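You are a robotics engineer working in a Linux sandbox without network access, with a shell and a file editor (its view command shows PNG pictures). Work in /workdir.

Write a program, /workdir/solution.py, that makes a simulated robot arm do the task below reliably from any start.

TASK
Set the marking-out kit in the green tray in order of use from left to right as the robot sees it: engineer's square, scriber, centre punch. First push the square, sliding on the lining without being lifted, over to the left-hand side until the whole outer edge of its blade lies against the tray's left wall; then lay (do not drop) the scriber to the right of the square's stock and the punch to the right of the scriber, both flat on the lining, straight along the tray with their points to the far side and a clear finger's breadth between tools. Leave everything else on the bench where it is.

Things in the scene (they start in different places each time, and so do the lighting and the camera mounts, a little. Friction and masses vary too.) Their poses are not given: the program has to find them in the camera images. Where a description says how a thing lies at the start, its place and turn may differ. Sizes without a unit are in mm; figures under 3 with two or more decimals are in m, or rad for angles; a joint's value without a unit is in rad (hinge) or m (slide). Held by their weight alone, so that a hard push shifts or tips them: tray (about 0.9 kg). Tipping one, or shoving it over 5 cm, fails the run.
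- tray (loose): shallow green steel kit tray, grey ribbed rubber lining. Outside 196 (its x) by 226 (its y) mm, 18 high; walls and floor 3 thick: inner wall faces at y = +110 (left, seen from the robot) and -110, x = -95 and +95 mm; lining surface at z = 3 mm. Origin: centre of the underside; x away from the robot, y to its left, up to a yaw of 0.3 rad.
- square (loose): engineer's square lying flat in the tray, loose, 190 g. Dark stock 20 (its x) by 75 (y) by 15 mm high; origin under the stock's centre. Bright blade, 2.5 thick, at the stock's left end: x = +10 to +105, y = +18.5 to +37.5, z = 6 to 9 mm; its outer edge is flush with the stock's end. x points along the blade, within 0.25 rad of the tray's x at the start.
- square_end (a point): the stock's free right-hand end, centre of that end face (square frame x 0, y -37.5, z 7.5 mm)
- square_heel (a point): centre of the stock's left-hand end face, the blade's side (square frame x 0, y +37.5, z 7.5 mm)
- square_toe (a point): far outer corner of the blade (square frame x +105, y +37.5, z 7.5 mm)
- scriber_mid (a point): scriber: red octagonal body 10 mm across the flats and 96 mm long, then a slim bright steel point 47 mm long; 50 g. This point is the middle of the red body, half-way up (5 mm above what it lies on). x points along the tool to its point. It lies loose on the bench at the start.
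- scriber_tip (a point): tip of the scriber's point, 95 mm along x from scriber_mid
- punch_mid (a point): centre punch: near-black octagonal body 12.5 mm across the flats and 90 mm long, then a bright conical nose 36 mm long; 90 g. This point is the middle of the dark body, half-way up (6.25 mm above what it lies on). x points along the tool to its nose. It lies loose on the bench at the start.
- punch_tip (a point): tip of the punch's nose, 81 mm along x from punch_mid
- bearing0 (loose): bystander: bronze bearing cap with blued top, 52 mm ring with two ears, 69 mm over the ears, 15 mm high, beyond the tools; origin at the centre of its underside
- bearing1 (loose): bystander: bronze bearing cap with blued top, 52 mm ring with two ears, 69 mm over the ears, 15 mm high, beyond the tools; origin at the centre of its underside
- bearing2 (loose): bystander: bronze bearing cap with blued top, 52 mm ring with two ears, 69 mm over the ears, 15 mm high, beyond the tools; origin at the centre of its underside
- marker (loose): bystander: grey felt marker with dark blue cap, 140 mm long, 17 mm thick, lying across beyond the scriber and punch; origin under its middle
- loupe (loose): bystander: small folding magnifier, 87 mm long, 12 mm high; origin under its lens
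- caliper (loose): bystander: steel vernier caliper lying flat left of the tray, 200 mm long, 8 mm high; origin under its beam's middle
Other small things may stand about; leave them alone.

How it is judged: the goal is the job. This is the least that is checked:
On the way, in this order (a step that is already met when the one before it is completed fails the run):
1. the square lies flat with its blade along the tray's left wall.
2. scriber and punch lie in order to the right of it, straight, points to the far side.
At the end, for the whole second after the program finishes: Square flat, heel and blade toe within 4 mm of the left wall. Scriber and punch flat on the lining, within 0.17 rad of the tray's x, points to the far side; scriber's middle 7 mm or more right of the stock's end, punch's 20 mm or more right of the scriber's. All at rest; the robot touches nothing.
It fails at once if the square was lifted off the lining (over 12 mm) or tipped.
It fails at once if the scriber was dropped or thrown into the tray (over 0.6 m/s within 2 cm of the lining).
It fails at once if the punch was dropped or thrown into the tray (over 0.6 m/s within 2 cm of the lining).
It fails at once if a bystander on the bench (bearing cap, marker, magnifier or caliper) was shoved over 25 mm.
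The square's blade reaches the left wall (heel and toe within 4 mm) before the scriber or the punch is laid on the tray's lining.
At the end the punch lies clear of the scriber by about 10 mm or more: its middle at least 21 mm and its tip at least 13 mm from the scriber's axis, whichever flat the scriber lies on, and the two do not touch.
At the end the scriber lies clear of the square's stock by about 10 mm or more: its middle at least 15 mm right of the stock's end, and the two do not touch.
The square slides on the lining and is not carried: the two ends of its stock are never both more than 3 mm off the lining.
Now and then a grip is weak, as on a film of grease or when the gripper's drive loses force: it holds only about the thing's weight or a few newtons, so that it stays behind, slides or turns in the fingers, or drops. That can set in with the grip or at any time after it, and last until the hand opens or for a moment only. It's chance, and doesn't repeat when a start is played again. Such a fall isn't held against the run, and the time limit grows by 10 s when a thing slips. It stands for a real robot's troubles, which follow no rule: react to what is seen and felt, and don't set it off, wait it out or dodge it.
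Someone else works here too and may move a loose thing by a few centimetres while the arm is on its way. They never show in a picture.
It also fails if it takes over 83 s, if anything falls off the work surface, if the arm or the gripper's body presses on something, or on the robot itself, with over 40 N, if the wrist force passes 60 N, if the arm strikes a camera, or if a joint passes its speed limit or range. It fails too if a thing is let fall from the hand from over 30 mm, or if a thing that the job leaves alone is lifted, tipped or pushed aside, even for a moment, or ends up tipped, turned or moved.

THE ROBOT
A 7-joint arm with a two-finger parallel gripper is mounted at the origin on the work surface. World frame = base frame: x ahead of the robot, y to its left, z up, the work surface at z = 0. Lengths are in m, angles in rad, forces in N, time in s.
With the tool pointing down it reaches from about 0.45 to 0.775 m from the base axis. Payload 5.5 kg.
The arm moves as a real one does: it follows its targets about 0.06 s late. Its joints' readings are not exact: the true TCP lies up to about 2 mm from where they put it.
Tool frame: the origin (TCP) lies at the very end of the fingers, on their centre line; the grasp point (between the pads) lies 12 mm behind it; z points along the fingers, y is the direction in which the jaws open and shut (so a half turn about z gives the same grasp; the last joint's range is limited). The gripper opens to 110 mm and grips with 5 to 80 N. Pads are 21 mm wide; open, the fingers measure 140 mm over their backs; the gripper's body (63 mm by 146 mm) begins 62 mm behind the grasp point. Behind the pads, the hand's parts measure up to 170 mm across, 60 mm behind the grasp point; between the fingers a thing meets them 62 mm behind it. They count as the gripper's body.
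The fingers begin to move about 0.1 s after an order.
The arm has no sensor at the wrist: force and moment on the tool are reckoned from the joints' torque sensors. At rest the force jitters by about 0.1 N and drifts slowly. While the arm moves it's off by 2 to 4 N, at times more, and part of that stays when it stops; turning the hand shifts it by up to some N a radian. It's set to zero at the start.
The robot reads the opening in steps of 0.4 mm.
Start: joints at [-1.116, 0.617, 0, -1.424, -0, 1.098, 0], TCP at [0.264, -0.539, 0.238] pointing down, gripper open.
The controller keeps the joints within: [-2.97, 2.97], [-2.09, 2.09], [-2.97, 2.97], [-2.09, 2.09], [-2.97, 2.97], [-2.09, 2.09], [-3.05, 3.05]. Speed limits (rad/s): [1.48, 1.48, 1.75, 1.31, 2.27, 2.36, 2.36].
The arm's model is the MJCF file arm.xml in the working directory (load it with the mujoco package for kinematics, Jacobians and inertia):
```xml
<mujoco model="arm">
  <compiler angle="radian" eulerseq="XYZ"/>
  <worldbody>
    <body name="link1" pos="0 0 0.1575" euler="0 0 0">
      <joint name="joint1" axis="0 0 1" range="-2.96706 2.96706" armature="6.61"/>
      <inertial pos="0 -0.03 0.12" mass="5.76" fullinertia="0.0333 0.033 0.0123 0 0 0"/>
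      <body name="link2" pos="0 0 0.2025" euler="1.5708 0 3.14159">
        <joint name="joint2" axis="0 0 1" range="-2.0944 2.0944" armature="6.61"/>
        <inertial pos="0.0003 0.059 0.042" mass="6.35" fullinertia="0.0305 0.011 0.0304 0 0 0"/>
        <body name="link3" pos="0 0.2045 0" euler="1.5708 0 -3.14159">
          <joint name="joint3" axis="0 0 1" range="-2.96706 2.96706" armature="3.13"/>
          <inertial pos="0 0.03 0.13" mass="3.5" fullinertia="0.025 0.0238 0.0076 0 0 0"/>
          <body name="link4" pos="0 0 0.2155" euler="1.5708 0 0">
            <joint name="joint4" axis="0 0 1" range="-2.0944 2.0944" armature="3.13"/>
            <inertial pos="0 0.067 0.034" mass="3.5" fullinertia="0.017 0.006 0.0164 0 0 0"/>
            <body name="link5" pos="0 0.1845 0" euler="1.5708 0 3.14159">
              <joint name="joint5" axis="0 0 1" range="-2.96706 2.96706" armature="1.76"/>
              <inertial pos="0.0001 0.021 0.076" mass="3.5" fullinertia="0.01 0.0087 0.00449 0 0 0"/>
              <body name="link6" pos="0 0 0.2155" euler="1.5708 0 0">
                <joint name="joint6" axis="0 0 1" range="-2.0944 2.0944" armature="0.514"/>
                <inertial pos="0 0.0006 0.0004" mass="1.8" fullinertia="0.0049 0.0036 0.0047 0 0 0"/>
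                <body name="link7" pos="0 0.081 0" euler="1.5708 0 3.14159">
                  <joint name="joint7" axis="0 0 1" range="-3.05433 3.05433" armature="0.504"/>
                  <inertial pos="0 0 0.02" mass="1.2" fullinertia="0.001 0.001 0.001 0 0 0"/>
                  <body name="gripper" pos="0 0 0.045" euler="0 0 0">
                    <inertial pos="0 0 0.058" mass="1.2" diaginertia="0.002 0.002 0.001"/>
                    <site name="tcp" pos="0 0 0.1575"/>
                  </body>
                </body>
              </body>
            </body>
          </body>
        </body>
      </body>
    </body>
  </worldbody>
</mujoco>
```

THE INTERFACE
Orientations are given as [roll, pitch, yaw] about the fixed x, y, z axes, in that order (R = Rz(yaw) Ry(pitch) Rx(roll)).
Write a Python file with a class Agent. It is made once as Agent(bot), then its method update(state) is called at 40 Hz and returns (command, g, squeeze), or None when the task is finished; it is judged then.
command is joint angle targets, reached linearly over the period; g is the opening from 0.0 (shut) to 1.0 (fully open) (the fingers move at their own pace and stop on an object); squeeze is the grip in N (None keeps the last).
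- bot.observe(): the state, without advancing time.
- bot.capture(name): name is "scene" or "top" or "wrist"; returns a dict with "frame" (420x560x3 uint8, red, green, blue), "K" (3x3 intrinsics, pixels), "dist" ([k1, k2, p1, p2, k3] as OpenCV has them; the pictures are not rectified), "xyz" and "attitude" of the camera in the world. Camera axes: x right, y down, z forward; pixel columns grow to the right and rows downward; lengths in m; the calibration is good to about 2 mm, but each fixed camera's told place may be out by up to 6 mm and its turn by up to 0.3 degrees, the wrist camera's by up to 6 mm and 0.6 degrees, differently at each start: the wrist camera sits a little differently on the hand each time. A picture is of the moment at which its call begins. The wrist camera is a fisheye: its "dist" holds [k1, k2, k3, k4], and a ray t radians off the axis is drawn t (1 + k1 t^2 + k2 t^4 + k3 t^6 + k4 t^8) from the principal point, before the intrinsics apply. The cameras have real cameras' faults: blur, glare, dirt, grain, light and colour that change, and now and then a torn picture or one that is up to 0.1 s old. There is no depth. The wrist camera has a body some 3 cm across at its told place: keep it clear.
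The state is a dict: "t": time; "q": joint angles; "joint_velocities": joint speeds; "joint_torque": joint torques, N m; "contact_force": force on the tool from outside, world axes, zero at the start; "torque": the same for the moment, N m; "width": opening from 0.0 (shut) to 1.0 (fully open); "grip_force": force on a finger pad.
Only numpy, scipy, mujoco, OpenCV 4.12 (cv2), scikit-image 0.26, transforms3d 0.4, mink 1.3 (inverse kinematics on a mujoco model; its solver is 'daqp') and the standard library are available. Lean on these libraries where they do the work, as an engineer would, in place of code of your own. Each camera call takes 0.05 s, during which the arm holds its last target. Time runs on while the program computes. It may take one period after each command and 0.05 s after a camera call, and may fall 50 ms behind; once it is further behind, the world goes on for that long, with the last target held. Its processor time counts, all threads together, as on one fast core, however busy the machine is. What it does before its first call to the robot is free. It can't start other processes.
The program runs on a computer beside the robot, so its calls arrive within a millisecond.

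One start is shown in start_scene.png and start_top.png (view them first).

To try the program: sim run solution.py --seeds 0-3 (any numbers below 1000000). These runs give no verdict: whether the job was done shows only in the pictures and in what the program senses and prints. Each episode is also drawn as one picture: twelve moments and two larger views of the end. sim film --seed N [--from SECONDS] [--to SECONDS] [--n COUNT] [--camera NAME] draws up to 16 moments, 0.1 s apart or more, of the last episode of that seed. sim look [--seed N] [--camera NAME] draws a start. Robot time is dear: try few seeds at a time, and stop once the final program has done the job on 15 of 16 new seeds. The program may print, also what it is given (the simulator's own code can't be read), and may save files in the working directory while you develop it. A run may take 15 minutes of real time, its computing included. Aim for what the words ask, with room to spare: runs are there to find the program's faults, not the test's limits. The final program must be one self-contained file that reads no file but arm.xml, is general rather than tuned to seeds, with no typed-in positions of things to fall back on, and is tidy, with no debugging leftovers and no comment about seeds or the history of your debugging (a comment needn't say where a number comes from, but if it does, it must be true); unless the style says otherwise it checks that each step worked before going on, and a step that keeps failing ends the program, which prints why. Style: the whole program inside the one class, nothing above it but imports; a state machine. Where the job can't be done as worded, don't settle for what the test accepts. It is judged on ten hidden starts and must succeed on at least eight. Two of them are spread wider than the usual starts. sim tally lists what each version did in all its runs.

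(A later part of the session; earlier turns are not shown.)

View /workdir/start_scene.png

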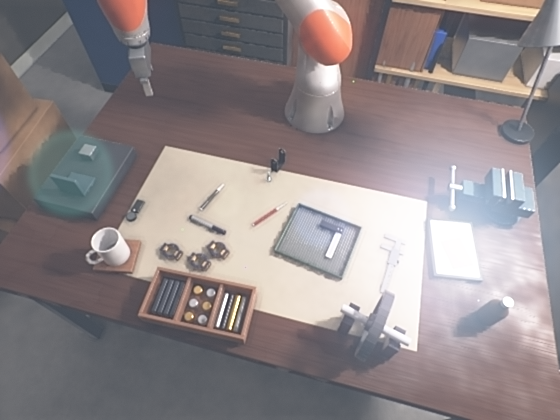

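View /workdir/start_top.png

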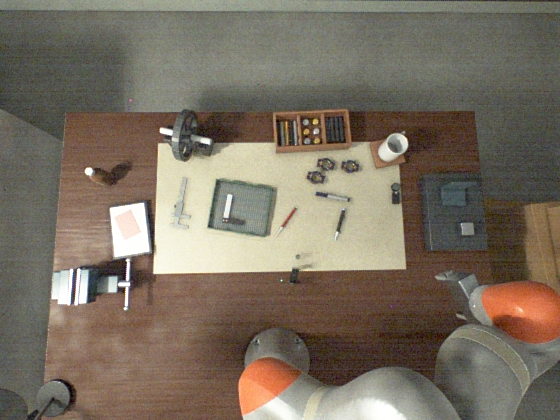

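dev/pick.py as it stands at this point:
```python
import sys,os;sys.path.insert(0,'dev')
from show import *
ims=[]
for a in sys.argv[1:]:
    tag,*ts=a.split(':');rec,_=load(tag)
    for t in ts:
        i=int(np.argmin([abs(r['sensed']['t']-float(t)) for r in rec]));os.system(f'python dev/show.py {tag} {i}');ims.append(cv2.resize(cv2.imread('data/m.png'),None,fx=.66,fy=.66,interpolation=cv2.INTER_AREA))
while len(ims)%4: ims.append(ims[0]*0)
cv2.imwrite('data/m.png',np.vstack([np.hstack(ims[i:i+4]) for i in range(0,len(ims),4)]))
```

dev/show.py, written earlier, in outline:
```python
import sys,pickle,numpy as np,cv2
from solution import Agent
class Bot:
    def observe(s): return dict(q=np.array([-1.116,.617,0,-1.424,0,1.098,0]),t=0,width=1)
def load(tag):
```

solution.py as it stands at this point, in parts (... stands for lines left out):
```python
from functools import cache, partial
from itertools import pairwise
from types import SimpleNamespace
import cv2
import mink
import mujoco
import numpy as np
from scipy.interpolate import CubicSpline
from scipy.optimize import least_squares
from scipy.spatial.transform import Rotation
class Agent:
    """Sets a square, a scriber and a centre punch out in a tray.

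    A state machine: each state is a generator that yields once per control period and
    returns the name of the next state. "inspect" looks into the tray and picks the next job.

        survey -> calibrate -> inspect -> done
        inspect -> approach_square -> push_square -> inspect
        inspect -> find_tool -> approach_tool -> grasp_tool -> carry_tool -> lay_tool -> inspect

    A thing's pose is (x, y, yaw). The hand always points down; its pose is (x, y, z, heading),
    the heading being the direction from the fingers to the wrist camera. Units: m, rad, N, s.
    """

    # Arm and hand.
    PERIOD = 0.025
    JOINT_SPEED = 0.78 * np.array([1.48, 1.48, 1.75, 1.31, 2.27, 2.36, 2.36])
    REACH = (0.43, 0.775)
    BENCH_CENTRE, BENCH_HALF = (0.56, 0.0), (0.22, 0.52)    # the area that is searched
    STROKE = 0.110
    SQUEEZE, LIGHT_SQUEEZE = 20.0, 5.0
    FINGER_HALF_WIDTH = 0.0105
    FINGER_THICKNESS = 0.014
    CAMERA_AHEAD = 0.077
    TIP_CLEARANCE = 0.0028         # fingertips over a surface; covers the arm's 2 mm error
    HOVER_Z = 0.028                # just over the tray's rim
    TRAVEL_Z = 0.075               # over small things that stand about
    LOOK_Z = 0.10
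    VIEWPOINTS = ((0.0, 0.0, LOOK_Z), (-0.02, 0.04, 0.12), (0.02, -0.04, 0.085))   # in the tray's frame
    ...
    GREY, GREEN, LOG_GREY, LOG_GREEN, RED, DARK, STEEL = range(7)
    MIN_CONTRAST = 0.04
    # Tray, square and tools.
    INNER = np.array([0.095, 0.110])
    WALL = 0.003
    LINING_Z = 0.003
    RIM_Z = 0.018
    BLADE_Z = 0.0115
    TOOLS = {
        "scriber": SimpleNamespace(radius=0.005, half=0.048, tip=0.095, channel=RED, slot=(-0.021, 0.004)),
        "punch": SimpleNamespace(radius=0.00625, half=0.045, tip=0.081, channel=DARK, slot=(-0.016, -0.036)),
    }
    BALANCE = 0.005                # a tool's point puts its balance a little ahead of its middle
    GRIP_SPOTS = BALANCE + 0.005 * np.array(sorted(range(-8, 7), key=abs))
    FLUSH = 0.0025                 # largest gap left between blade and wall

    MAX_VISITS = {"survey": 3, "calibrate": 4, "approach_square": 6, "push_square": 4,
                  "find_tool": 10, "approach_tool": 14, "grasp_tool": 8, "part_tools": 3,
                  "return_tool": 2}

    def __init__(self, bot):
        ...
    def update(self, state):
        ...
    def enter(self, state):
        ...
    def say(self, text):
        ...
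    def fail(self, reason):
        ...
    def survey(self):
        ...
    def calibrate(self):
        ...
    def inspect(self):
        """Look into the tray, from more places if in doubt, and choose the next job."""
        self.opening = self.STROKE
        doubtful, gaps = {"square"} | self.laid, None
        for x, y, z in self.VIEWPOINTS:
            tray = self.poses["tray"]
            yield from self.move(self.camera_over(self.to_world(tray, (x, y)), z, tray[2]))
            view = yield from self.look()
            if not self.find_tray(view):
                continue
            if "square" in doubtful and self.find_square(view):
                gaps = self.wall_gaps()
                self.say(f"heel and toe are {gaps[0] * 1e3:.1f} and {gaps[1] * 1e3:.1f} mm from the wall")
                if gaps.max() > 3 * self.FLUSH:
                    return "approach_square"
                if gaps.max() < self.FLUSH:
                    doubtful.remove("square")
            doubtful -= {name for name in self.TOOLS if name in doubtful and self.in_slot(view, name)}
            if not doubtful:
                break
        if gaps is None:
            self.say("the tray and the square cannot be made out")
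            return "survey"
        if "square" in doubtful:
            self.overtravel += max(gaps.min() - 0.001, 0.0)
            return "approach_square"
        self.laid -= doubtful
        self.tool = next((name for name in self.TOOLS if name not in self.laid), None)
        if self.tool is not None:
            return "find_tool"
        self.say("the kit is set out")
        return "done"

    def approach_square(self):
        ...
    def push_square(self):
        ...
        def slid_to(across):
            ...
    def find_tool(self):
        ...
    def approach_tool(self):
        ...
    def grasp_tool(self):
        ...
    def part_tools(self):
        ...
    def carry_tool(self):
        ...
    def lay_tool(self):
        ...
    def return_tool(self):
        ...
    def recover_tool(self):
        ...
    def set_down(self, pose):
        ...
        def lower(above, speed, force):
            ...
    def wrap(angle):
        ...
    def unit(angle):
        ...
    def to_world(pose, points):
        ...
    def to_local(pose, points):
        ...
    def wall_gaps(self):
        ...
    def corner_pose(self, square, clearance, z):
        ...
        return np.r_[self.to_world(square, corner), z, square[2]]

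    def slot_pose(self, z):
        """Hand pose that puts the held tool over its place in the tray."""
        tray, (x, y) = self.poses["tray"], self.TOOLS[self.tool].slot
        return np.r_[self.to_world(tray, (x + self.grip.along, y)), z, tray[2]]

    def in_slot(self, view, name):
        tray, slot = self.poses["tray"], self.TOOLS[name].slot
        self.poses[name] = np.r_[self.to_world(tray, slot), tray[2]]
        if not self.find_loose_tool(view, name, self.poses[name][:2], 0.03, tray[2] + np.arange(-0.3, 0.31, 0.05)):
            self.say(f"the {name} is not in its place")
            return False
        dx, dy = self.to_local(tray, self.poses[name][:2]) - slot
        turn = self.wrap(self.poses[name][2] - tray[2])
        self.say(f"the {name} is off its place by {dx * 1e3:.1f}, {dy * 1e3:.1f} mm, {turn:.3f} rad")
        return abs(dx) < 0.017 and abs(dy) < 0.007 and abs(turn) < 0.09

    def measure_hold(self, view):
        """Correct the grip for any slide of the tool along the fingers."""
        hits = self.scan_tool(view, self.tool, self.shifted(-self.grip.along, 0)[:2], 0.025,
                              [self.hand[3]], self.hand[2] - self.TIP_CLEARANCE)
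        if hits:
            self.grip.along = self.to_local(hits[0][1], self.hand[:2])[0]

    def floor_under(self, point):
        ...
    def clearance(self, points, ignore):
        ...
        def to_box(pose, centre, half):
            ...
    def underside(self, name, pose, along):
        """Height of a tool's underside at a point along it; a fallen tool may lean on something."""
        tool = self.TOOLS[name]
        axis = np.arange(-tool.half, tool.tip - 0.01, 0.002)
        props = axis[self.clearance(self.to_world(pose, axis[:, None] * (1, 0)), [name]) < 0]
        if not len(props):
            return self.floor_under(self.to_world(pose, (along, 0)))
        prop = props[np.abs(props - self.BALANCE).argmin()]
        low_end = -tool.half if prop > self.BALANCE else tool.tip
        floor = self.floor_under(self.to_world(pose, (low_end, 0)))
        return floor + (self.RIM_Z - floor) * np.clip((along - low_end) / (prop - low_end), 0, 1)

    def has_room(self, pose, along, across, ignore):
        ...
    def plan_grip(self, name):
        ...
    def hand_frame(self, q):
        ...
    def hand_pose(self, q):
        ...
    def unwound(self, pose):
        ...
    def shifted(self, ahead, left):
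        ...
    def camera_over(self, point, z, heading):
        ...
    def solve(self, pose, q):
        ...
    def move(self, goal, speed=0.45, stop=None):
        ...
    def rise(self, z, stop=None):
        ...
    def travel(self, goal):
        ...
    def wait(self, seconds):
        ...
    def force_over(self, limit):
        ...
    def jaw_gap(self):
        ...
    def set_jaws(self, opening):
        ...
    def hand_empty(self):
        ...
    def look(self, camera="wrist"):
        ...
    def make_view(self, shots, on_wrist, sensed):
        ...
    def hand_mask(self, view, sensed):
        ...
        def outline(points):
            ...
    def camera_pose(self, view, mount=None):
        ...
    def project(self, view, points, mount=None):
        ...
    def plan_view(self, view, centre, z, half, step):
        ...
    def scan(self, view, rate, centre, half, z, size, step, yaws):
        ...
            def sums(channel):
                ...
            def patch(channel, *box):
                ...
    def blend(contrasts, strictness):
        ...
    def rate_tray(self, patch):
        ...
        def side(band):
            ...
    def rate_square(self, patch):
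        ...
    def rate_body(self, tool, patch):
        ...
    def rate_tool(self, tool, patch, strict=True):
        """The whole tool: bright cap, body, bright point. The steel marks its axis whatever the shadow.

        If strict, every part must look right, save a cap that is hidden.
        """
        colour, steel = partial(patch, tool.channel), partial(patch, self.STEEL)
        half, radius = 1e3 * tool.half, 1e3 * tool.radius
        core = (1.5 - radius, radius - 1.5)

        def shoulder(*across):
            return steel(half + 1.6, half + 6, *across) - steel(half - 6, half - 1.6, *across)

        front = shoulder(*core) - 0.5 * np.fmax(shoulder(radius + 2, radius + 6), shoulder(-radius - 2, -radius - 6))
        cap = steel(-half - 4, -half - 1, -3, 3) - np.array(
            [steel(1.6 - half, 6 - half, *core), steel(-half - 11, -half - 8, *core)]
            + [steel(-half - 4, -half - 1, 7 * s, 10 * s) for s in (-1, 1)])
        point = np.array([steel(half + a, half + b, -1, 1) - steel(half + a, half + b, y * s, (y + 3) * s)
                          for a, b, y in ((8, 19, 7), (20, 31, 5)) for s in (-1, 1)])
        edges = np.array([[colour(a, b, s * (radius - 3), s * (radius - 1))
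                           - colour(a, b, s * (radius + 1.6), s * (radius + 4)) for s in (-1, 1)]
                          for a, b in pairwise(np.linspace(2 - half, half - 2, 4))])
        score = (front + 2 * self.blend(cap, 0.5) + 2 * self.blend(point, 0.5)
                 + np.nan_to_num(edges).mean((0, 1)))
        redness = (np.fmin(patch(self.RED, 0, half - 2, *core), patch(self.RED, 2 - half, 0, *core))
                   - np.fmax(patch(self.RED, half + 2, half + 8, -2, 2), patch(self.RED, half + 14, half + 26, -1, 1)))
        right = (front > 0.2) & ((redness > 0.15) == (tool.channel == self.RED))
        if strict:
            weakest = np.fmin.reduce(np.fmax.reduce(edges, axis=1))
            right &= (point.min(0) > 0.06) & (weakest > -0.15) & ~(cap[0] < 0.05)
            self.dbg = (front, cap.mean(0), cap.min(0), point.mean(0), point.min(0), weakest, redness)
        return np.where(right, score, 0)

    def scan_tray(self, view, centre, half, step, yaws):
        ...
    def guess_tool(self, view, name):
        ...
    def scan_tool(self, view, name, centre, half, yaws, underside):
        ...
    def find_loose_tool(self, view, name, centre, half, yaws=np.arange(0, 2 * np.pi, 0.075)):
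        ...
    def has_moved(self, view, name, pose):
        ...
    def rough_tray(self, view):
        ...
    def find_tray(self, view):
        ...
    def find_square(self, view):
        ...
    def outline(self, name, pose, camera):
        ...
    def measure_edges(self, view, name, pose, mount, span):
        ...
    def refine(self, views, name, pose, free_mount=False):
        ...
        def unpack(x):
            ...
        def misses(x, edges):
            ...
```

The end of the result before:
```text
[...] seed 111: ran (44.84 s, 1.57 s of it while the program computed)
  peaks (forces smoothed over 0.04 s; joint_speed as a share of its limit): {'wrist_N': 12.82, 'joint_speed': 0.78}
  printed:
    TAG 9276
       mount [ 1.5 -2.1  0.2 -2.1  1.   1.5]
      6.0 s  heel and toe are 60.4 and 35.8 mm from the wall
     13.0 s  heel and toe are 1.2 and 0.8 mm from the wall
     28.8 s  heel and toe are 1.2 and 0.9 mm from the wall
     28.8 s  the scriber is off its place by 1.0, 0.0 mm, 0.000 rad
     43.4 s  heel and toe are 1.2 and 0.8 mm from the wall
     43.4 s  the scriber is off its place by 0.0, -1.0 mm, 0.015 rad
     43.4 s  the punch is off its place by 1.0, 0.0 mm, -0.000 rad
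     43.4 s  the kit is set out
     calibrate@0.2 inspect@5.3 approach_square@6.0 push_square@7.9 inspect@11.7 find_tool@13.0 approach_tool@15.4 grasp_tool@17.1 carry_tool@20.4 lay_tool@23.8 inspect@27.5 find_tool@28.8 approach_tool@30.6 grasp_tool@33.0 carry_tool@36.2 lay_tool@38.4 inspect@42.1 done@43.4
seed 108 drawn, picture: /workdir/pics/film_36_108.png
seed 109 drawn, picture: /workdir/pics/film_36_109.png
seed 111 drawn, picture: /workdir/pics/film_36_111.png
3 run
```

```bash
cd /workdir; grep -v NONE data/t3.txt | tr -d ']' | awk '{print $4,$NF}' | sort -k1,1 -k2,2g | awk '{a[$1]=a[$1]" "$2} END{for(k in a){n=split(a[k],x," ");print k,x[1],x[2],x[3],x[n-2],x[n-1],x[n]}}'; python dev/pick.py 4541:48:50:54:61 9373:50:58:69:79
```

View /workdir/data/m.png

```text
punch -0.06 -0.056 -0.049 0.065 0.085 0.102
scriber 0.181 0.273 0.319 0.761 0.762 0.855
```

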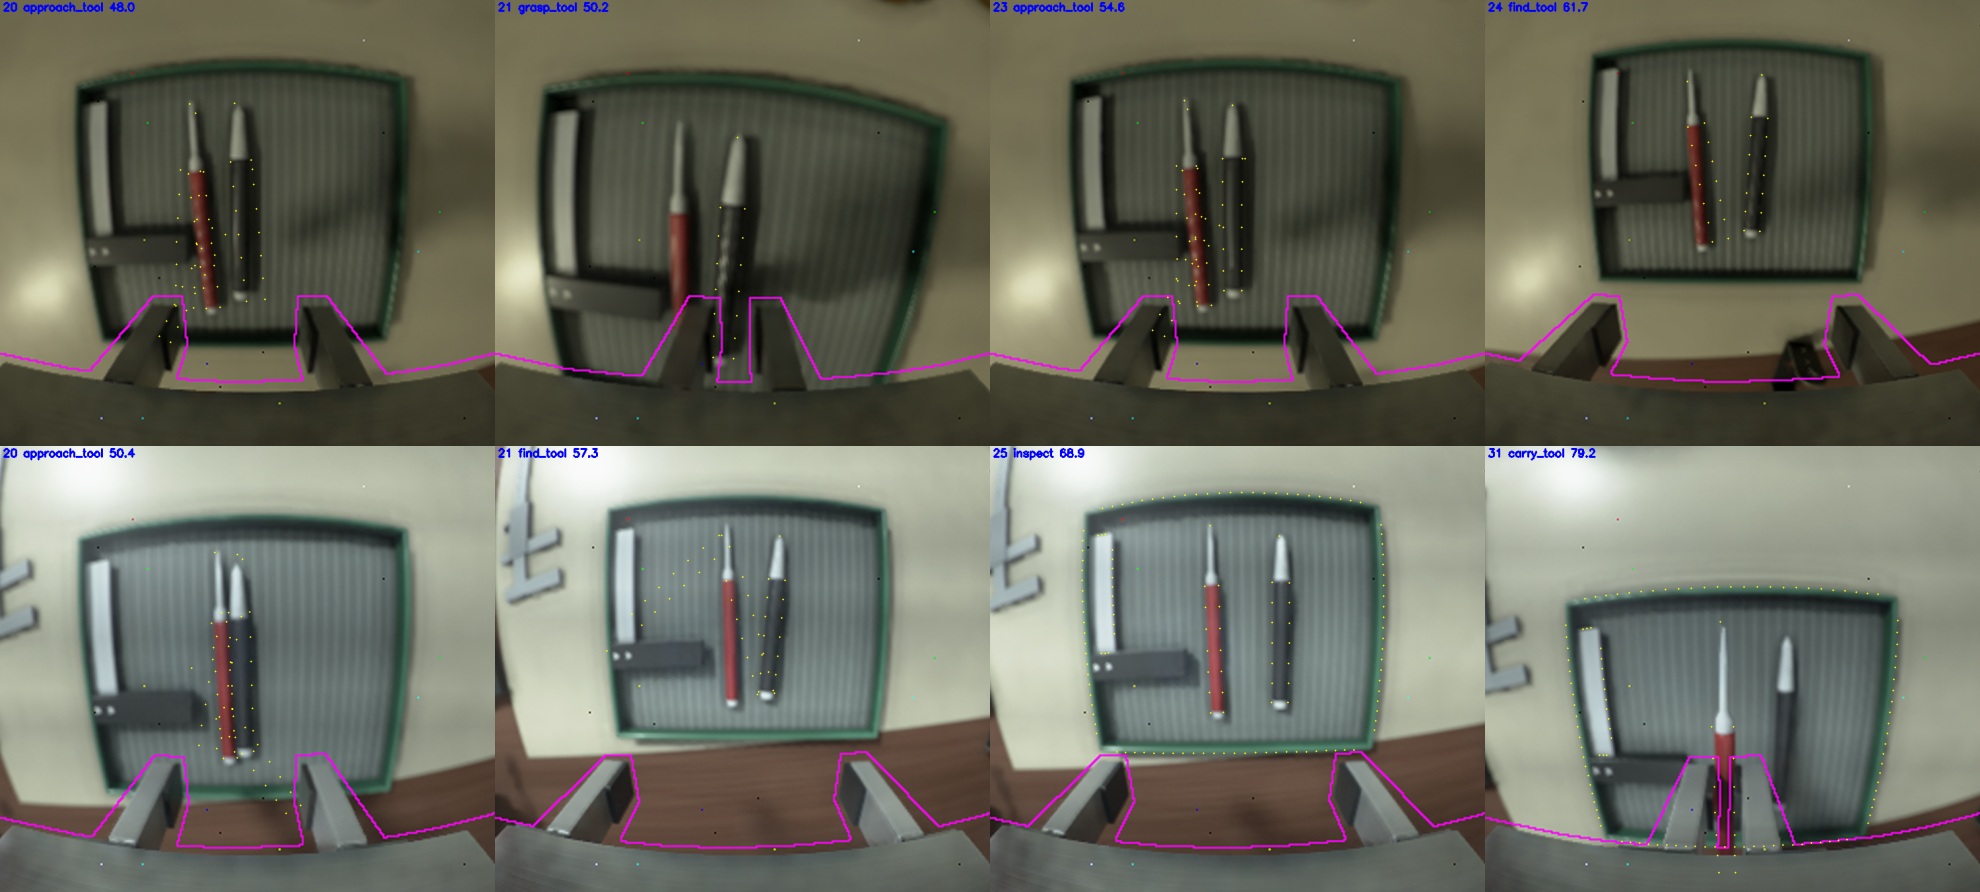

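```bash
cd /workdir; cat > dev/t7.py <<'E'
import sys;sys.path.insert(0,'dev')
from show import *
from functools import partial
np.set_printoptions(precision=3,suppress=True,linewidth=200,legacy='1.25')
A=Agent(Bot());rec,_=load('4541');v=view(A,rec[20]);p=rec[20]['poses']['punch'];T=A.TOOLS['punch']
for strict in (False,True):
    h=A.scan(v,partial(A.rate_tool,T,strict=strict),p[:2],.012,.00925,.08,.001,p[2]+np.arange(-.2,.2,.015))[0]
    A.scan_tool(v,'punch',h[1][:2],.0001,[h[1][2]],.003);print(h,np.array([x[0,0] for x in A.dbg]))
print([f for f in rec[20]['fits']])
E
python dev/t7.py
```

```text
(3.8537360951304436, array([ 0.5  , -0.021, -0.078])) [0.931 0.701 0.505 0.997 0.691 0.061 0.004]
(3.8537360951304436, array([ 0.5  , -0.021, -0.078])) [0.931 0.701 0.505 0.997 0.691 0.061 0.004]
[('punch', array([ 0.499, -0.028,  0.017]), 0.022749999999999986, array([ 0.499, -0.028,  0.017])), ('punch', array([ 0.497,  0.012, -0.178]), 0.022749999999999986, array([ 0.497,  0.012, -0.178])), ('scriber', array([0.492, 0.003, 0.   ]), 0.008, array([0.492, 0.003, 0.   ])), ('scriber', array([ 0.459,  0.019, -0.583]), 0.008, array([ 0.459,  0.019, -0.583]))]
```

```bash
cd /workdir; python - <<'E'
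import re
s=open('solution.py').read()
def rep(a,b):
    global s
    assert a in s,a
    s=s.replace(a,b)
s=re.sub(r'\n *self\.dbg2? = .*','',s)
rep("(1, 0)), [name]) < 0]","(1, 0)), self.TOOLS) < 0]")
rep("a fallen tool may lean on something","a fallen one may lean on rim or square")
rep("right = (front > 0.2) & ((redness > 0.15) == (tool.channel == self.RED))","right = (front > 0.2) & (redness > 0.15 if tool.channel == self.RED else redness < 0.2)")
rep('''    TOOLS = {
        "scriber": SimpleNamespace(radius=0.005, half=0.048, tip=0.095, channel=RED, slot=(-0.021, 0.004)),
        "punch": SimpleNamespace(radius=0.00625, half=0.045, tip=0.081, channel=DARK, slot=(-0.016, -0.036)),
    }
''','''    # A tool's slot is where its middle goes in the tray; within its leeway to the right and left
    # of that, 15 mm or more stay clear between the tools.
    TOOLS = {
        "scriber": SimpleNamespace(radius=0.005, half=0.048, tip=0.095, channel=RED,
                                   slot=(-0.021, 0.004), leeway=(-0.007, 0.011)),
        "punch": SimpleNamespace(radius=0.00625, half=0.045, tip=0.081, channel=DARK,
                                 slot=(-0.016, -0.036), leeway=(-0.020, 0.006)),
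    }
''')
a=s.index("    def in_slot");b=s.index("    def measure_hold")
s=s[:a]+'''    def in_slot(self, view, name):
        """Whether a tool lies straight in its place; None if it is not seen near there."""
        tray, tool = self.poses["tray"], self.TOOLS[name]
        self.poses[name] = np.r_[self.to_world(tray, tool.slot), tray[2]]
        turns = tray[2] + np.arange(-0.3, 0.31, 0.05)
        if not self.find_loose_tool(view, name, self.poses[name][:2], 0.03, turns):
            self.say(f"the {name} is not seen in its place")
            return None
        dx, dy = self.to_local(tray, self.poses[name][:2]) - tool.slot
        turn = self.wrap(self.poses[name][2] - tray[2])
        self.say(f"the {name} is off its place by {dx * 1e3:.0f}, {dy * 1e3:.0f} mm and {turn:.2f} rad")
        return abs(dx) < 0.018 and tool.leeway[0] < dy < tool.leeway[1] and abs(turn) < 0.09

'''+s[b:]
rep('''            doubtful -= {name for name in self.TOOLS if name in doubtful and self.in_slot(view, name)}
''','''            for name in filter(doubtful.__contains__, self.TOOLS):
                placed = self.in_slot(view, name)
                if placed is not None:
                    doubtful.remove(name)
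                    if not placed:
                        self.laid.remove(name)
'''.replace("filter(doubtful.__contains__, self.TOOLS)","sorted(doubtful - {\"square\"}, reverse=True)"))
rep('''        inspect -> find_tool -> approach_tool -> grasp_tool -> carry_tool -> lay_tool -> inspect
''','''        inspect -> find_tool -> approach_tool -> grasp_tool -> carry_tool -> lay_tool -> inspect

    Ways back: recover_tool after a slip, part_tools when the fingers have no room between the
    tools, return_tool when the tray is not ready. A state entered too often ends the program.
''')
open('solution.py','w').write(s)
E
cat solution.py; awk 'length>112' solution.py
```

```text
from functools import cache, partial
from itertools import pairwise
from types import SimpleNamespace

import cv2
import mink
import mujoco
import numpy as np
from scipy.interpolate import CubicSpline
from scipy.optimize import least_squares
from scipy.spatial.transform import Rotation


class Agent:
    """Sets a square, a scriber and a centre punch out in a tray.

    A state machine: each state is a generator that yields once per control period and
    returns the name of the next state. "inspect" looks into the tray and picks the next job.

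        survey -> calibrate -> inspect -> done
        inspect -> approach_square -> push_square -> inspect
        inspect -> find_tool -> approach_tool -> grasp_tool -> carry_tool -> lay_tool -> inspect

    Ways back: recover_tool after a slip, part_tools when the fingers have no room between the
    tools, return_tool when the tray is not ready. A state entered too often ends the program.

    A thing's pose is (x, y, yaw). The hand always points down; its pose is (x, y, z, heading),
    the heading being the direction from the fingers to the wrist camera. Units: m, rad, N, s.
    """

    # Arm and hand.
    PERIOD = 0.025
    JOINT_SPEED = 0.78 * np.array([1.48, 1.48, 1.75, 1.31, 2.27, 2.36, 2.36])
    REACH = (0.43, 0.775)
    BENCH_CENTRE, BENCH_HALF = (0.56, 0.0), (0.22, 0.52)    # the area that is searched
    STROKE = 0.110
    SQUEEZE, LIGHT_SQUEEZE = 20.0, 5.0
    FINGER_HALF_WIDTH = 0.0105
    FINGER_THICKNESS = 0.014
    CAMERA_AHEAD = 0.077
    TIP_CLEARANCE = 0.0028         # fingertips over a surface; covers the arm's 2 mm error
    HOVER_Z = 0.028                # just over the tray's rim
    TRAVEL_Z = 0.075               # over small things that stand about
    LOOK_Z = 0.10
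    VIEWPOINTS = ((0.0, 0.0, LOOK_Z), (-0.02, 0.04, 0.12), (0.02, -0.04, 0.085))   # in the tray's frame

    # Picture channels, and the least contrast at which a pattern counts as seen.
    GREY, GREEN, LOG_GREY, LOG_GREEN, RED, DARK, STEEL = range(7)
    MIN_CONTRAST = 0.04

    # Tray, square and tools.
    INNER = np.array([0.095, 0.110])
    WALL = 0.003
    LINING_Z = 0.003
    RIM_Z = 0.018
    BLADE_Z = 0.0115
    # A tool's slot is where its middle goes in the tray; within its leeway to the right and left
    # of that, 15 mm or more stay clear between the tools.
    TOOLS = {
        "scriber": SimpleNamespace(radius=0.005, half=0.048, tip=0.095, channel=RED,
                                   slot=(-0.021, 0.004), leeway=(-0.007, 0.011)),
        "punch": SimpleNamespace(radius=0.00625, half=0.045, tip=0.081, channel=DARK,
                                 slot=(-0.016, -0.036), leeway=(-0.020, 0.006)),
    }
    BALANCE = 0.005                # a tool's point puts its balance a little ahead of its middle
    GRIP_SPOTS = BALANCE + 0.005 * np.array(sorted(range(-8, 7), key=abs))
    FLUSH = 0.0025                 # largest gap left between blade and wall

    MAX_VISITS = {"survey": 3, "calibrate": 4, "approach_square": 6, "push_square": 4,
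                  "find_tool": 10, "approach_tool": 14, "grasp_tool": 8, "part_tools": 3,
                  "return_tool": 2}

    def __init__(self, bot):
        self.bot = bot
        model = mujoco.MjModel.from_xml_path("arm.xml")
        self.arm = mink.Configuration(model)
        self.hand_task = mink.FrameTask("tcp", "site", position_cost=1.0, orientation_cost=0.2)
        self.elbow_task = mink.PostureTask(model, cost=np.array([0, 0, 0.01, 0, 0, 0, 0]))
        self.limits = [mink.ConfigurationLimit(model, min_distance_from_limits=0.03)]

        self.sensed = bot.observe()
        self.q = np.array(self.sensed["q"])
        self.hand = self.hand_pose(self.q)
        self.home = self.hand.copy()
        self.opening = self.STROKE
        self.squeeze = self.SQUEEZE
        self.overtravel = 0.001    # how far past the wall the push aims
        self.mount = np.zeros(6)   # wrist camera's shift and turn from its told pose
        self.poses = {}
        self.laid = set()
        self.tool = None
        self.grip = None
        self.unseen = 0
        self.visits = {}
        self.state = "survey"
        self.steps = self.survey()

    def update(self, state):
        self.sensed = state
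        while self.state not in ("done", "failed"):
            try:
                next(self.steps)
                return self.q.copy(), self.opening / self.STROKE, self.squeeze
            except StopIteration as end:
                self.enter(end.value)
        return None

    def enter(self, state):
        self.visits[state] = self.visits.get(state, 0) + 1
        if self.visits[state] > self.MAX_VISITS.get(state, np.inf):
            state = self.fail(f"the step {state} keeps failing")
        self.state = state
        if state not in ("done", "failed"):
            self.steps = getattr(self, state)()

    def say(self, text):
        print(f"{self.sensed['t']:5.1f} s  {text}")

    def fail(self, reason):
        self.say(f"giving up: {reason}")
        return "failed"

    # ------------------------------------------------------------------ states

    def survey(self):
        """Find the tray and the tools roughly, in the overhead camera."""
        yield from self.rise(self.LOOK_Z)
        yield from self.move(self.home)
        view = yield from self.look("top")
        self.poses["tray"] = self.scan_tray(view, self.BENCH_CENTRE, self.BENCH_HALF, 0.004,
                                            np.arange(-0.5, 0.51, 0.05))
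        if self.poses["tray"] is None:
            self.say("no tray in the overhead picture")
            return "survey"
        for name in self.TOOLS.keys() - self.laid:
            self.poses[name] = self.guess_tool(view, name)
        return "calibrate"

    def calibrate(self):
        """Find how the wrist camera sits: the tray must lie alike in views from three headings."""
        views = []
        for turn in (1.6, 0.8, 0.0):
            tray = self.poses["tray"]
            yield from self.move(self.camera_over(tray[:2], self.LOOK_Z, tray[2] + turn))
            views.append((yield from self.look()))
            self.poses["tray"] = self.rough_tray(views[-1])
            if self.poses["tray"] is None:
                self.say("the tray is not where it was")
                return "survey"
        if not self.refine(views, "tray", self.poses["tray"], free_mount=True):
            self.say("the views of the tray disagree")
            return "calibrate" if self.visits["calibrate"] % 2 else "survey"
        return "inspect"

    def inspect(self):
        """Look into the tray, from more places if in doubt, and choose the next job."""
        self.opening = self.STROKE
        doubtful, gaps = {"square"} | self.laid, None
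        for x, y, z in self.VIEWPOINTS:
            tray = self.poses["tray"]
            yield from self.move(self.camera_over(self.to_world(tray, (x, y)), z, tray[2]))
            view = yield from self.look()
            if not self.find_tray(view):
                continue
            if "square" in doubtful and self.find_square(view):
                gaps = self.wall_gaps()
                self.say(f"heel and toe are {gaps[0] * 1e3:.1f} and {gaps[1] * 1e3:.1f} mm from the wall")
                if gaps.max() > 3 * self.FLUSH:
                    return "approach_square"
                if gaps.max() < self.FLUSH:
                    doubtful.remove("square")
            for name in sorted(doubtful - {"square"}, reverse=True):
                placed = self.in_slot(view, name)
                if placed is not None:
                    doubtful.remove(name)
                    if not placed:
                        self.laid.remove(name)
            if not doubtful:
                break
        if gaps is None:
            self.say("the tray and the square cannot be made out")
            return "survey"
        if "square" in doubtful:
            self.overtravel += max(gaps.min() - 0.001, 0.0)
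            return "approach_square"
        self.laid -= doubtful
        self.tool = next((name for name in self.TOOLS if name not in self.laid), None)
        if self.tool is not None:
            return "find_tool"
        self.say("the kit is set out")
        return "done"

    def approach_square(self):
        """Bring the shut fingers over the inner corner between stock and blade."""
        self.opening = 0.0
        square = self.poses["square"]
        yield from self.travel(self.corner_pose(square, 0.009, self.HOVER_Z))
        view = yield from self.look()
        if self.find_square(view) and np.linalg.norm(self.poses["square"][:2] - square[:2]) < 0.004:
            self.poses["square"] = square
            return "push_square"
        self.say("the square is not where it was")
        yield from self.rise(self.TRAVEL_Z)
        return "inspect"

    def push_square(self):
        """Seat the fingers in the square's inner corner and slide it up to the left wall."""
        tray, square = self.poses["tray"], self.poses["square"]
        z = self.LINING_Z + self.TIP_CLEARANCE
        x, y = self.to_local(tray, square[:2])
        x = np.clip(x, -0.078, -0.022)      # clear of the near and far walls
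        flush = self.INNER[1] - 0.0375

        def slid_to(across):
            return self.corner_pose(np.r_[self.to_world(tray, (x, across)), tray[2]], 0.0, z)

        # Down, into the corner, across while straightening, and gently on to the wall,
        # which lines the blade up.
        for goal, speed in ((self.corner_pose(square, 0.009, z), 0.035),
                            (self.corner_pose(square, 0.0, z), 0.03),
                            (slid_to(max(y, flush - 0.003)), 0.07),
                            (slid_to(flush + self.overtravel), 0.008)):
            if (yield from self.move(goal, speed, self.force_over(12))):
                self.say("the push met resistance")
                break
        yield from self.move(self.shifted(0.003, -0.004), 0.04)
        yield from self.rise(self.TRAVEL_Z)
        return "inspect"

    def find_tool(self):
        """Look at the tool from above, where it was last seen; failing that, search the bench."""
        self.opening = self.STROKE
        last = self.poses[self.tool]
        places = [] if last is None else [(last[:2], 0.115, 0.08, 0.0), (last[:2], 0.15, 0.16, 0.6)]
        places += [(self.BENCH_CENTRE[0] * self.unit(azimuth), 0.16, 0.18, 0.0) for azimuth in (-0.6, -0.1, 0.4)]
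        for centre, height, half, turn in places:
            azimuth = np.arctan2(centre[1], centre[0])
            twist = 0.0 if last is None else np.clip(self.wrap(last[2] - azimuth), -1.5, 1.5)
            yield from self.travel(self.camera_over(centre, height, azimuth + twist - np.copysign(turn, twist)))
            view = yield from self.look()
            if self.find_loose_tool(view, self.tool, centre, half):
                return "approach_tool"
        return self.fail(f"the {self.tool} cannot be found")

    def approach_tool(self):
        """Turn the hand along the tool, camera towards its point, and look again from close by."""
        pose = self.poses[self.tool]
        self.opening = 0.06
        for ahead, height in ((0.04, self.TRAVEL_Z), (0.0, self.LOOK_Z)):
            yield from self.travel(self.camera_over(self.to_world(pose, (ahead, 0)), height, pose[2]))
            view = yield from self.look()
            if self.find_loose_tool(view, self.tool, pose[:2], 0.06):
                for other in self.laid:     # a falling tool may have knocked it
                    if np.linalg.norm(self.poses[other][:2] - pose[:2]) < 0.12:
                        self.find_loose_tool(view, other, self.poses[other][:2], 0.04)
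                turned = abs(self.wrap(self.poses[self.tool][2] - pose[2])) > 0.3
                return "approach_tool" if turned else "grasp_tool"
        self.say(f"the {self.tool} is not where it was")
        return "find_tool"

    def grasp_tool(self):
        """Check from just above that the tool is still there, go down and close the fingers."""
        name, pose = self.tool, self.poses[self.tool]
        self.grip = self.plan_grip(name)
        if self.grip is None:
            return "part_tools"
        self.opening = self.grip.opening
        yield from self.travel(self.grip.pose + (0, 0, self.HOVER_Z - self.TIP_CLEARANCE, 0))
        view = yield from self.look()
        if self.has_moved(view, name, pose):
            self.say(f"the {name} is not between the fingers")
            yield from self.rise(self.TRAVEL_Z)
            return "find_tool"
        blocked = yield from self.move(self.grip.pose, 0.035, self.force_over(8))
        if not blocked:
            yield from self.set_jaws(0.0)
        if blocked or abs(self.jaw_gap() - 2 * self.TOOLS[name].radius) > 0.0025:
            self.say(f"the grip on the {name} failed")
            yield from self.set_jaws(self.grip.opening)
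            yield from self.rise(self.TRAVEL_Z)
            return "find_tool"
        return "carry_tool"

    def part_tools(self):
        """Make room between the tools: skim over the thinner scriber and push the punch off it."""
        punch, scriber = self.poses["punch"], self.poses["scriber"]
        across = self.to_local(punch, scriber[:2])[1] if self.laid else np.inf
        side, spots = np.sign(across), []
        if abs(across) < 0.03:
            start = side * (self.TOOLS["punch"].radius + 0.002 + self.FINGER_THICKNESS)
            swept = start + side * np.linspace(self.FINGER_THICKNESS, -0.06, 30)
            spots = [along for along in self.GRIP_SPOTS if self.has_room(punch, along, swept, self.TOOLS)]
        if not spots:
            return self.fail(f"there is no room for the fingers beside the {self.tool}")
        self.say("the tools lie too close together; parting them")
        self.opening = 0.0
        xy, floor = self.to_world(punch, (spots[0], start)), self.floor_under(punch[:2])
        yield from self.travel(np.r_[xy, self.HOVER_Z, punch[2]])
        yield from self.move(np.r_[xy, floor + 0.014, punch[2]], 0.035, self.force_over(8))
        yield from self.move(np.r_[xy, floor + self.TIP_CLEARANCE, punch[2]], 0.006, self.force_over(3.5))
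        yield from self.move(self.hand + (0, 0, 0.0004, 0))
        yield from self.move(self.shifted(0, -side * 0.025), 0.02, self.force_over(12))
        yield from self.move(self.shifted(0, side * 0.002))
        yield from self.rise(self.TRAVEL_Z)
        return "find_tool"

    def carry_tool(self):
        """Carry the tool over its place; look where the tray is now and how the tool is held."""
        if (yield from self.rise(self.TRAVEL_Z, self.hand_empty)):
            return "recover_tool"
        for back, height in ((0.0, self.TRAVEL_Z), (0.03, self.LOOK_Z), (0.06, self.LOOK_Z)):
            goal = self.slot_pose(height)
            goal[:2] -= back * self.unit(goal[3])
            if (yield from self.move(goal, 0.3, self.hand_empty)):
                return "recover_tool"
< truncated lines 316-661 >
... x0, x1, y0, y1) being the mean over
        a box in the pattern's frame (mm, within size of its origin), or NaN where that is hidden.
        """
        half, margin = np.broadcast_to(half, 2), int(size / step) + 2
        plan = self.plan_view(view, centre, z, half + 1.3 * margin * step, step)
        middle = (np.array(plan(self.GREY).shape[::-1]) - 1) / 2
        hits = []
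        for yaw in yaws:
            c, s = self.unit(yaw)
            turn = np.array([[c, -s], [s, c]])
            count = (np.abs(turn.T) @ half / step).astype(int)
            cols, rows = 2 * count + 1
            warp = np.column_stack([turn, middle - turn @ (count + margin)])

            @cache
            def sums(channel):
                image = cv2.warpAffine(plan(channel), warp, (cols + 2 * margin, rows + 2 * margin),
                                       flags=cv2.INTER_LINEAR | cv2.WARP_INVERSE_MAP)
                seen = np.isfinite(image).astype(np.float32)
                return cv2.integral(cv2.merge([cv2.patchNaNs(image), seen]), sdepth=cv2.CV_32F)

            def patch(channel, *box):
                x0, x1, y0, y1 = (margin + round(v * 1e-3 / step) for v in sorted(box[:2]) + sorted(box[2:]))
                strip = sums(channel)[y1 + 1:y1 + 1 + rows] - sums(channel)[y0:y0 + rows]
                total, seen = cv2.split(strip[:, x1 + 1:x1 + 1 + cols] - strip[:, x0:x0 + cols])
                seen[seen < 0.4 * (x1 + 1 - x0) * (y1 + 1 - y0)] = np.nan
                return total / seen

            score = rate(patch)
            row, col = np.nonzero(score > self.MIN_CONTRAST)
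            offsets = step * (np.column_stack([col, row]) - count) @ turn.T
            scores = score[row, col] * np.all(np.abs(offsets) <= half, axis=1)
            if scores.any():
                hits.append((scores.max(), np.r_[centre + offsets[scores.argmax()], self.wrap(yaw)]))
        distinct = []
        for score, pose in sorted(hits, key=lambda hit: -hit[0]):
            if all(np.linalg.norm(pose[:2] - other[:2]) > 0.02 for _, other in distinct):
                distinct.append((score, pose))
        return distinct

    @staticmethod
    def blend(contrasts, strictness):
        """Mix the weakest of some contrasts with their mean; zero where a third or more are hidden."""
        contrasts = np.array(contrasts)
        seen = np.isfinite(contrasts).sum(0)
        mix = strictness * np.fmin.reduce(contrasts) + (1 - strictness) * np.nansum(contrasts, 0) / np.maximum(seen, 1)
        return np.where(3 * seen > 2 * len(contrasts), mix, 0)

    def rate_tray(self, patch):
        """Four green rims, darker than the bench outside them."""
        def side(band):
            rim, inside, outside = band(-3, 3), band(-22, -6), band(6, 16)
            return (2 * patch(self.LOG_GREEN, *rim) - patch(self.LOG_GREEN, *outside)
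                    - patch(self.LOG_GREEN, *inside)
                    + 0.3 * (patch(self.LOG_GREY, *outside) - patch(self.LOG_GREY, *rim)))

        return self.blend([side(lambda a, b: (s * (96 + a), s * (96 + b), -95, 95)) for s in (-1, 1)]
                          + [side(lambda a, b: (-80, 80, s * (111 + a), s * (111 + b))) for s in (-1, 1)], 0.3)

    def rate_square(self, patch):
        """A blade brighter than the lining round it and than the stock at its root."""
        grey = partial(patch, self.LOG_GREY)
        return self.blend([grey(x, x + 30, 20, 26) - grey(x, x + 30, 11, 17) for x in (12, 43, 74)]
                          + [grey(x, x + 45, 21, 35) - grey(x, x + 45, 39, 45) for x in (12, 58)]
                          + [grey(12, 24, 21, 35) - grey(-8, 8, 21, 35),
                             grey(91, 103, 21, 35) - grey(107, 113, 21, 35)], 0.3)

    def rate_body(self, tool, patch):
        """A bar of the tool's colour and size. Its shadow may pass for part of it."""
        colour, half, radius = partial(patch, tool.channel), 1e3 * tool.half, 1e3 * tool.radius
        thirds = list(pairwise(np.linspace(2 - half, half - 2, 4)))
        cores = [colour(a, b, 2 - radius, radius - 2) for a, b in thirds]
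        sides = [core - colour(a, b, s * (radius + 4), s * (radius + 11))
                 for core, (a, b) in zip(cores, thirds) for s in (-1, 1)]
        ends = [core - colour(s * (half + 3), s * (half + 14), 2 - radius, radius - 2)
                for core, s in ((cores[0], -1), (cores[-1], 1))]
        return self.blend(sides + ends, 0.7)

    def rate_tool(self, tool, patch, strict=True):
        """The whole tool: bright cap, body, bright point. The steel marks its axis whatever the shadow.

        If strict, every part must look right, save a cap that is hidden.
        """
        colour, steel = partial(patch, tool.channel), partial(patch, self.STEEL)
        half, radius = 1e3 * tool.half, 1e3 * tool.radius
        core = (1.5 - radius, radius - 1.5)

        def shoulder(*across):
            return steel(half + 1.6, half + 6, *across) - steel(half - 6, half - 1.6, *across)

        front = shoulder(*core) - 0.5 * np.fmax(shoulder(radius + 2, radius + 6), shoulder(-radius - 2, -radius - 6))
        cap = steel(-half - 4, -half - 1, -3, 3) - np.array(
            [steel(1.6 - half, 6 - half, *core), steel(-half - 11, -half - 8, *core)]
            + [steel(-half - 4, -half - 1, 7 * s, 10 * s) for s in (-1, 1)])
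        point = np.array([steel(half + a, half + b, -1, 1) - steel(half + a, half + b, y * s, (y + 3) * s)
                          for a, b, y in ((8, 19, 7), (20, 31, 5)) for s in (-1, 1)])
        edges = np.array([[colour(a, b, s * (radius - 3), s * (radius - 1))
                           - colour(a, b, s * (radius + 1.6), s * (radius + 4)) for s in (-1, 1)]
                          for a, b in pairwise(np.linspace(2 - half, half - 2, 4))])
        score = (front + 2 * self.blend(cap, 0.5) + 2 * self.blend(point, 0.5)
                 + np.nan_to_num(edges).mean((0, 1)))
        redness = (np.fmin(patch(self.RED, 0, half - 2, *core), patch(self.RED, 2 - half, 0, *core))
                   - np.fmax(patch(self.RED, half + 2, half + 8, -2, 2), patch(self.RED, half + 14, half + 26, -1, 1)))
        right = (front > 0.2) & (redness > 0.15 if tool.channel == self.RED else redness < 0.2)
        if strict:
            weakest = np.fmin.reduce(np.fmax.reduce(edges, axis=1))
            right &= (point.min(0) > 0.06) & (weakest > -0.15) & ~(cap[0] < 0.05)
        return np.where(right, score, 0)

    def scan_tray(self, view, centre, half, step, yaws):
        hits = self.scan(view, self.rate_tray, centre, half, self.RIM_Z, 0.13, step, yaws)
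        return hits[0][1] if hits else None

    def guess_tool(self, view, name):
        """Rough pose of a tool on the bench right of the tray, or None; its two ends are not told apart."""
        tool, tray = self.TOOLS[name], self.poses["tray"]
        right, left = -self.BENCH_HALF[1], tray[1] - self.INNER[1]
        centre, half = (self.BENCH_CENTRE[0], (left + right) / 2), (self.BENCH_HALF[0], abs(left - right) / 2)
        hits = self.scan(view, partial(self.rate_body, tool), centre, half, tool.radius, 0.065, 0.003,
                         np.arange(0, np.pi, 0.1))
        return next((pose for _, pose in hits if np.linalg.norm(pose[:2]) < self.REACH[1]
                     and self.to_local(tray, pose[:2])[1] < -self.INNER[1] - 0.012), None)

    def scan_tool(self, view, name, centre, half, yaws, underside):
        """The best (score, pose) of a tool near centre, in a list that is empty if there is none."""
        tool = self.TOOLS[name]
        return self.scan(view, partial(self.rate_tool, tool), centre, half, underside + tool.radius,
                         0.08, 0.001, yaws)[:1]

    def find_loose_tool(self, view, name, centre, half, yaws=np.arange(0, 2 * np.pi, 0.075)):
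        """Note the pose of a tool that lies within half of centre. Returns whether it was found."""
        tool, square, hits = self.TOOLS[name], self.poses["square"], []
        for _, rough in self.scan(view, partial(self.rate_tool, tool, strict=False), centre, half,
                                  self.floor_under(centre) + tool.radius, 0.08, 0.002, yaws)[:4]:
            x, y = self.to_local(square, self.to_world(rough, (tool.half + 0.015, 0)))
            if 0.01 < x < 0.105 and abs(y - 0.028) < 0.012 and abs(np.sin(rough[2] - square[2])) < 0.4:
                continue    # the blade, with shadow at its end
            hits += self.scan_tool(view, name, rough[:2], 0.010, rough[2] + np.arange(-0.12, 0.121, 0.015),
                                   self.underside(name, rough, 0.0))
        if hits:
            self.poses[name] = max(hits, key=lambda hit: hit[0])[1]
        return bool(hits)

    def has_moved(self, view, name, pose):
        """Whether a tool has left a pose; unseen twice running, it counts as hidden instead."""
        hits = self.scan_tool(view, name, pose[:2], 0.012, pose[2] + np.arange(-0.1, 0.11, 0.025),
                              self.underside(name, pose, 0.0))
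        self.unseen = 0 if hits else self.unseen + 1
        if not hits:
            return self.unseen < 2
        shoulder = self.to_world(hits[0][1], (self.TOOLS[name].half, 0))
        return abs(self.to_local(pose, shoulder)[1]) > 0.004

    def rough_tray(self, view):
        last = self.poses["tray"]
        return self.scan_tray(view, last[:2], 0.07, 0.002, last[2] + np.arange(-0.3, 0.31, 0.03))

    def find_tray(self, view):
        rough = self.rough_tray(view)
        return rough is not None and self.refine([view], "tray", rough)

    def find_square(self, view):
        tray = self.poses["tray"]
        hits = self.scan(view, self.rate_square, self.to_world(tray, (-0.047, 0)), 0.09, self.BLADE_Z,
                         0.115, 0.002, tray[2] + np.arange(-0.6, 0.61, 0.05))
        return bool(hits) and self.refine([view], "square", hits[0][1])

    def outline(self, name, pose, camera):
        """Edges of the tray or the square's blade: points in its frame, heights, outward normals."""
        if name == "tray":
            (x0, y0), (x1, y1) = -self.INNER - self.WALL, self.INNER + self.WALL
        else:
            x0, x1, y0, y1 = 0.010, 0.105, 0.0185, 0.0375
        eye = self.to_local(pose, camera[:2])
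        edges = []
        for a, b in pairwise(np.array([(x0, y0), (x1, y0), (x1, y1), (x0, y1), (x0, y0)])):
            length = np.linalg.norm(b - a)
            normal = np.array([b[1] - a[1], a[0] - b[0]]) / length
            from_outside = (eye - a) @ normal > 0
            if name == "tray":
                height = 0.0 if from_outside else self.RIM_Z
            elif normal[1] > 0:     # the wall's shadow falls across the blade's outer edge
                continue
            else:                   # seen from behind, the stock hides the blade's root
                height = self.RIM_Z if from_outside and normal[0] < 0 else self.BLADE_Z
            for u in np.linspace(0, 1, max(3, int(length / 0.009)) + 4)[2:-2]:
                edges.append((*(a + u * (b - a)), height, *normal))
        edges = np.array(edges)
        return edges[:, :2], edges[:, 2], edges[:, 3:]

    def measure_edges(self, view, name, pose, mount, span):
        """Search across each point of the outline for the edge; returns the rays that meet it."""
        image = view.channels[self.GREEN if name == "tray" else self.GREY]
        rotation, origin = self.camera_pose(view, mount)
        points, heights, normals = self.outline(name, pose, origin)
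        offsets = np.arange(-span - 0.001, span + 0.0011, 0.0005)
        tangents = normals[:, ::-1] * (1, -1)
        profiles = 0
        for slide in (-0.002, -0.001, 0, 0.001, 0.002):
            xy = (points + slide * tangents)[:, None] + offsets[:, None] * normals[:, None]
            xyz = np.dstack([self.to_world(pose, xy), np.repeat(heights[:, None], len(offsets), 1)])
            profiles = profiles + cv2.remap(image, self.project(view, xyz, mount), None,
                                            cv2.INTER_LINEAR, borderValue=np.nan)
        drop = profiles[:, :-4] - profiles[:, 4:]
        keep = ~np.isnan(drop).any(1)
        drop = np.maximum(drop[keep], 0)
        near_peak = np.abs(np.arange(drop.shape[1]) - drop.argmax(1)[:, None]) <= 3
        weights = near_peak * np.maximum(drop - 0.6 * drop.max(1, keepdims=True), 0) + 1e-12
        shift = weights @ offsets[2:-2] / weights.sum(1)
        strength = drop.max(1)
        clear = strength > 0.15 * np.max(np.sort(strength)[:-5], initial=0.1)
        points, heights, normals = points[keep], heights[keep], normals[keep]
        met = np.column_stack([self.to_world(pose, points + shift[:, None] * normals), heights])
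        return SimpleNamespace(view=view, rays=(met - origin) @ rotation, points=points,
                               heights=heights, normals=normals, clear=clear, share=keep.mean())

    def refine(self, views, name, pose, free_mount=False):
        """Fit an outline to its edges in wrist views; if it fits, note the pose and return True.

        The unknowns, in mm and mrad, are the pose and, if asked for, the camera's mount.
        """
        spread = np.array([30, 30, 300] + ([4, 4, 4, 6, 6, 6] if free_mount else []))

        def unpack(x):
            return pose + 1e-3 * x[:3], 1e-3 * x[3:] if free_mount else self.mount

        def misses(x, edges):
            at, mount = unpack(x)
            rotation, origin = self.camera_pose(edges.view, mount)
            rays = edges.rays @ rotation.T
            met = origin[:2] + rays[:, :2] * ((edges.heights - origin[2]) / rays[:, 2])[:, None]
            miss = 1e3 * np.sum((self.to_local(at, met) - edges.points) * edges.normals, 1)
            return miss * rays[:, 2] ** 2 / np.sum(rays ** 2, 1)    # slanting rays are less sure

        x = np.zeros(len(spread))
        for span in (0.014, 0.006, 0.003) if free_mount else (0.006, 0.003):
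            found = [self.measure_edges(view, name, *unpack(x), span) for view in views]
            x = least_squares(lambda x: np.concatenate([misses(x, e) for e in found] + [x / spread]),
                              x, loss="cauchy", f_scale=200 * span, ftol=1e-4, max_nfev=15).x
        if any(e.share < 0.4 or np.mean(e.clear & (np.abs(misses(x, e)) < 1.2)) < 0.7 for e in found):
            return False
        if free_mount and np.linalg.norm(x[3:6]) > 14:
            return False
        self.poses[name], self.mount = unpack(x)
        return True
        places += [(self.BENCH_CENTRE[0] * self.unit(azimuth), 0.16, 0.18, 0.0) for azimuth in (-0.6, -0.1, 0.4)]
        mix = strictness * np.fmin.reduce(contrasts) + (1 - strictness) * np.nansum(contrasts, 0) / np.maximum(seen, 1)
        front = shoulder(*core) - 0.5 * np.fmax(shoulder(radius + 2, radius + 6), shoulder(-radius - 2, -radius - 6))
                   - np.fmax(patch(self.RED, half + 2, half + 8, -2, 2), patch(self.RED, half + 14, half + 26, -1, 1)))
```

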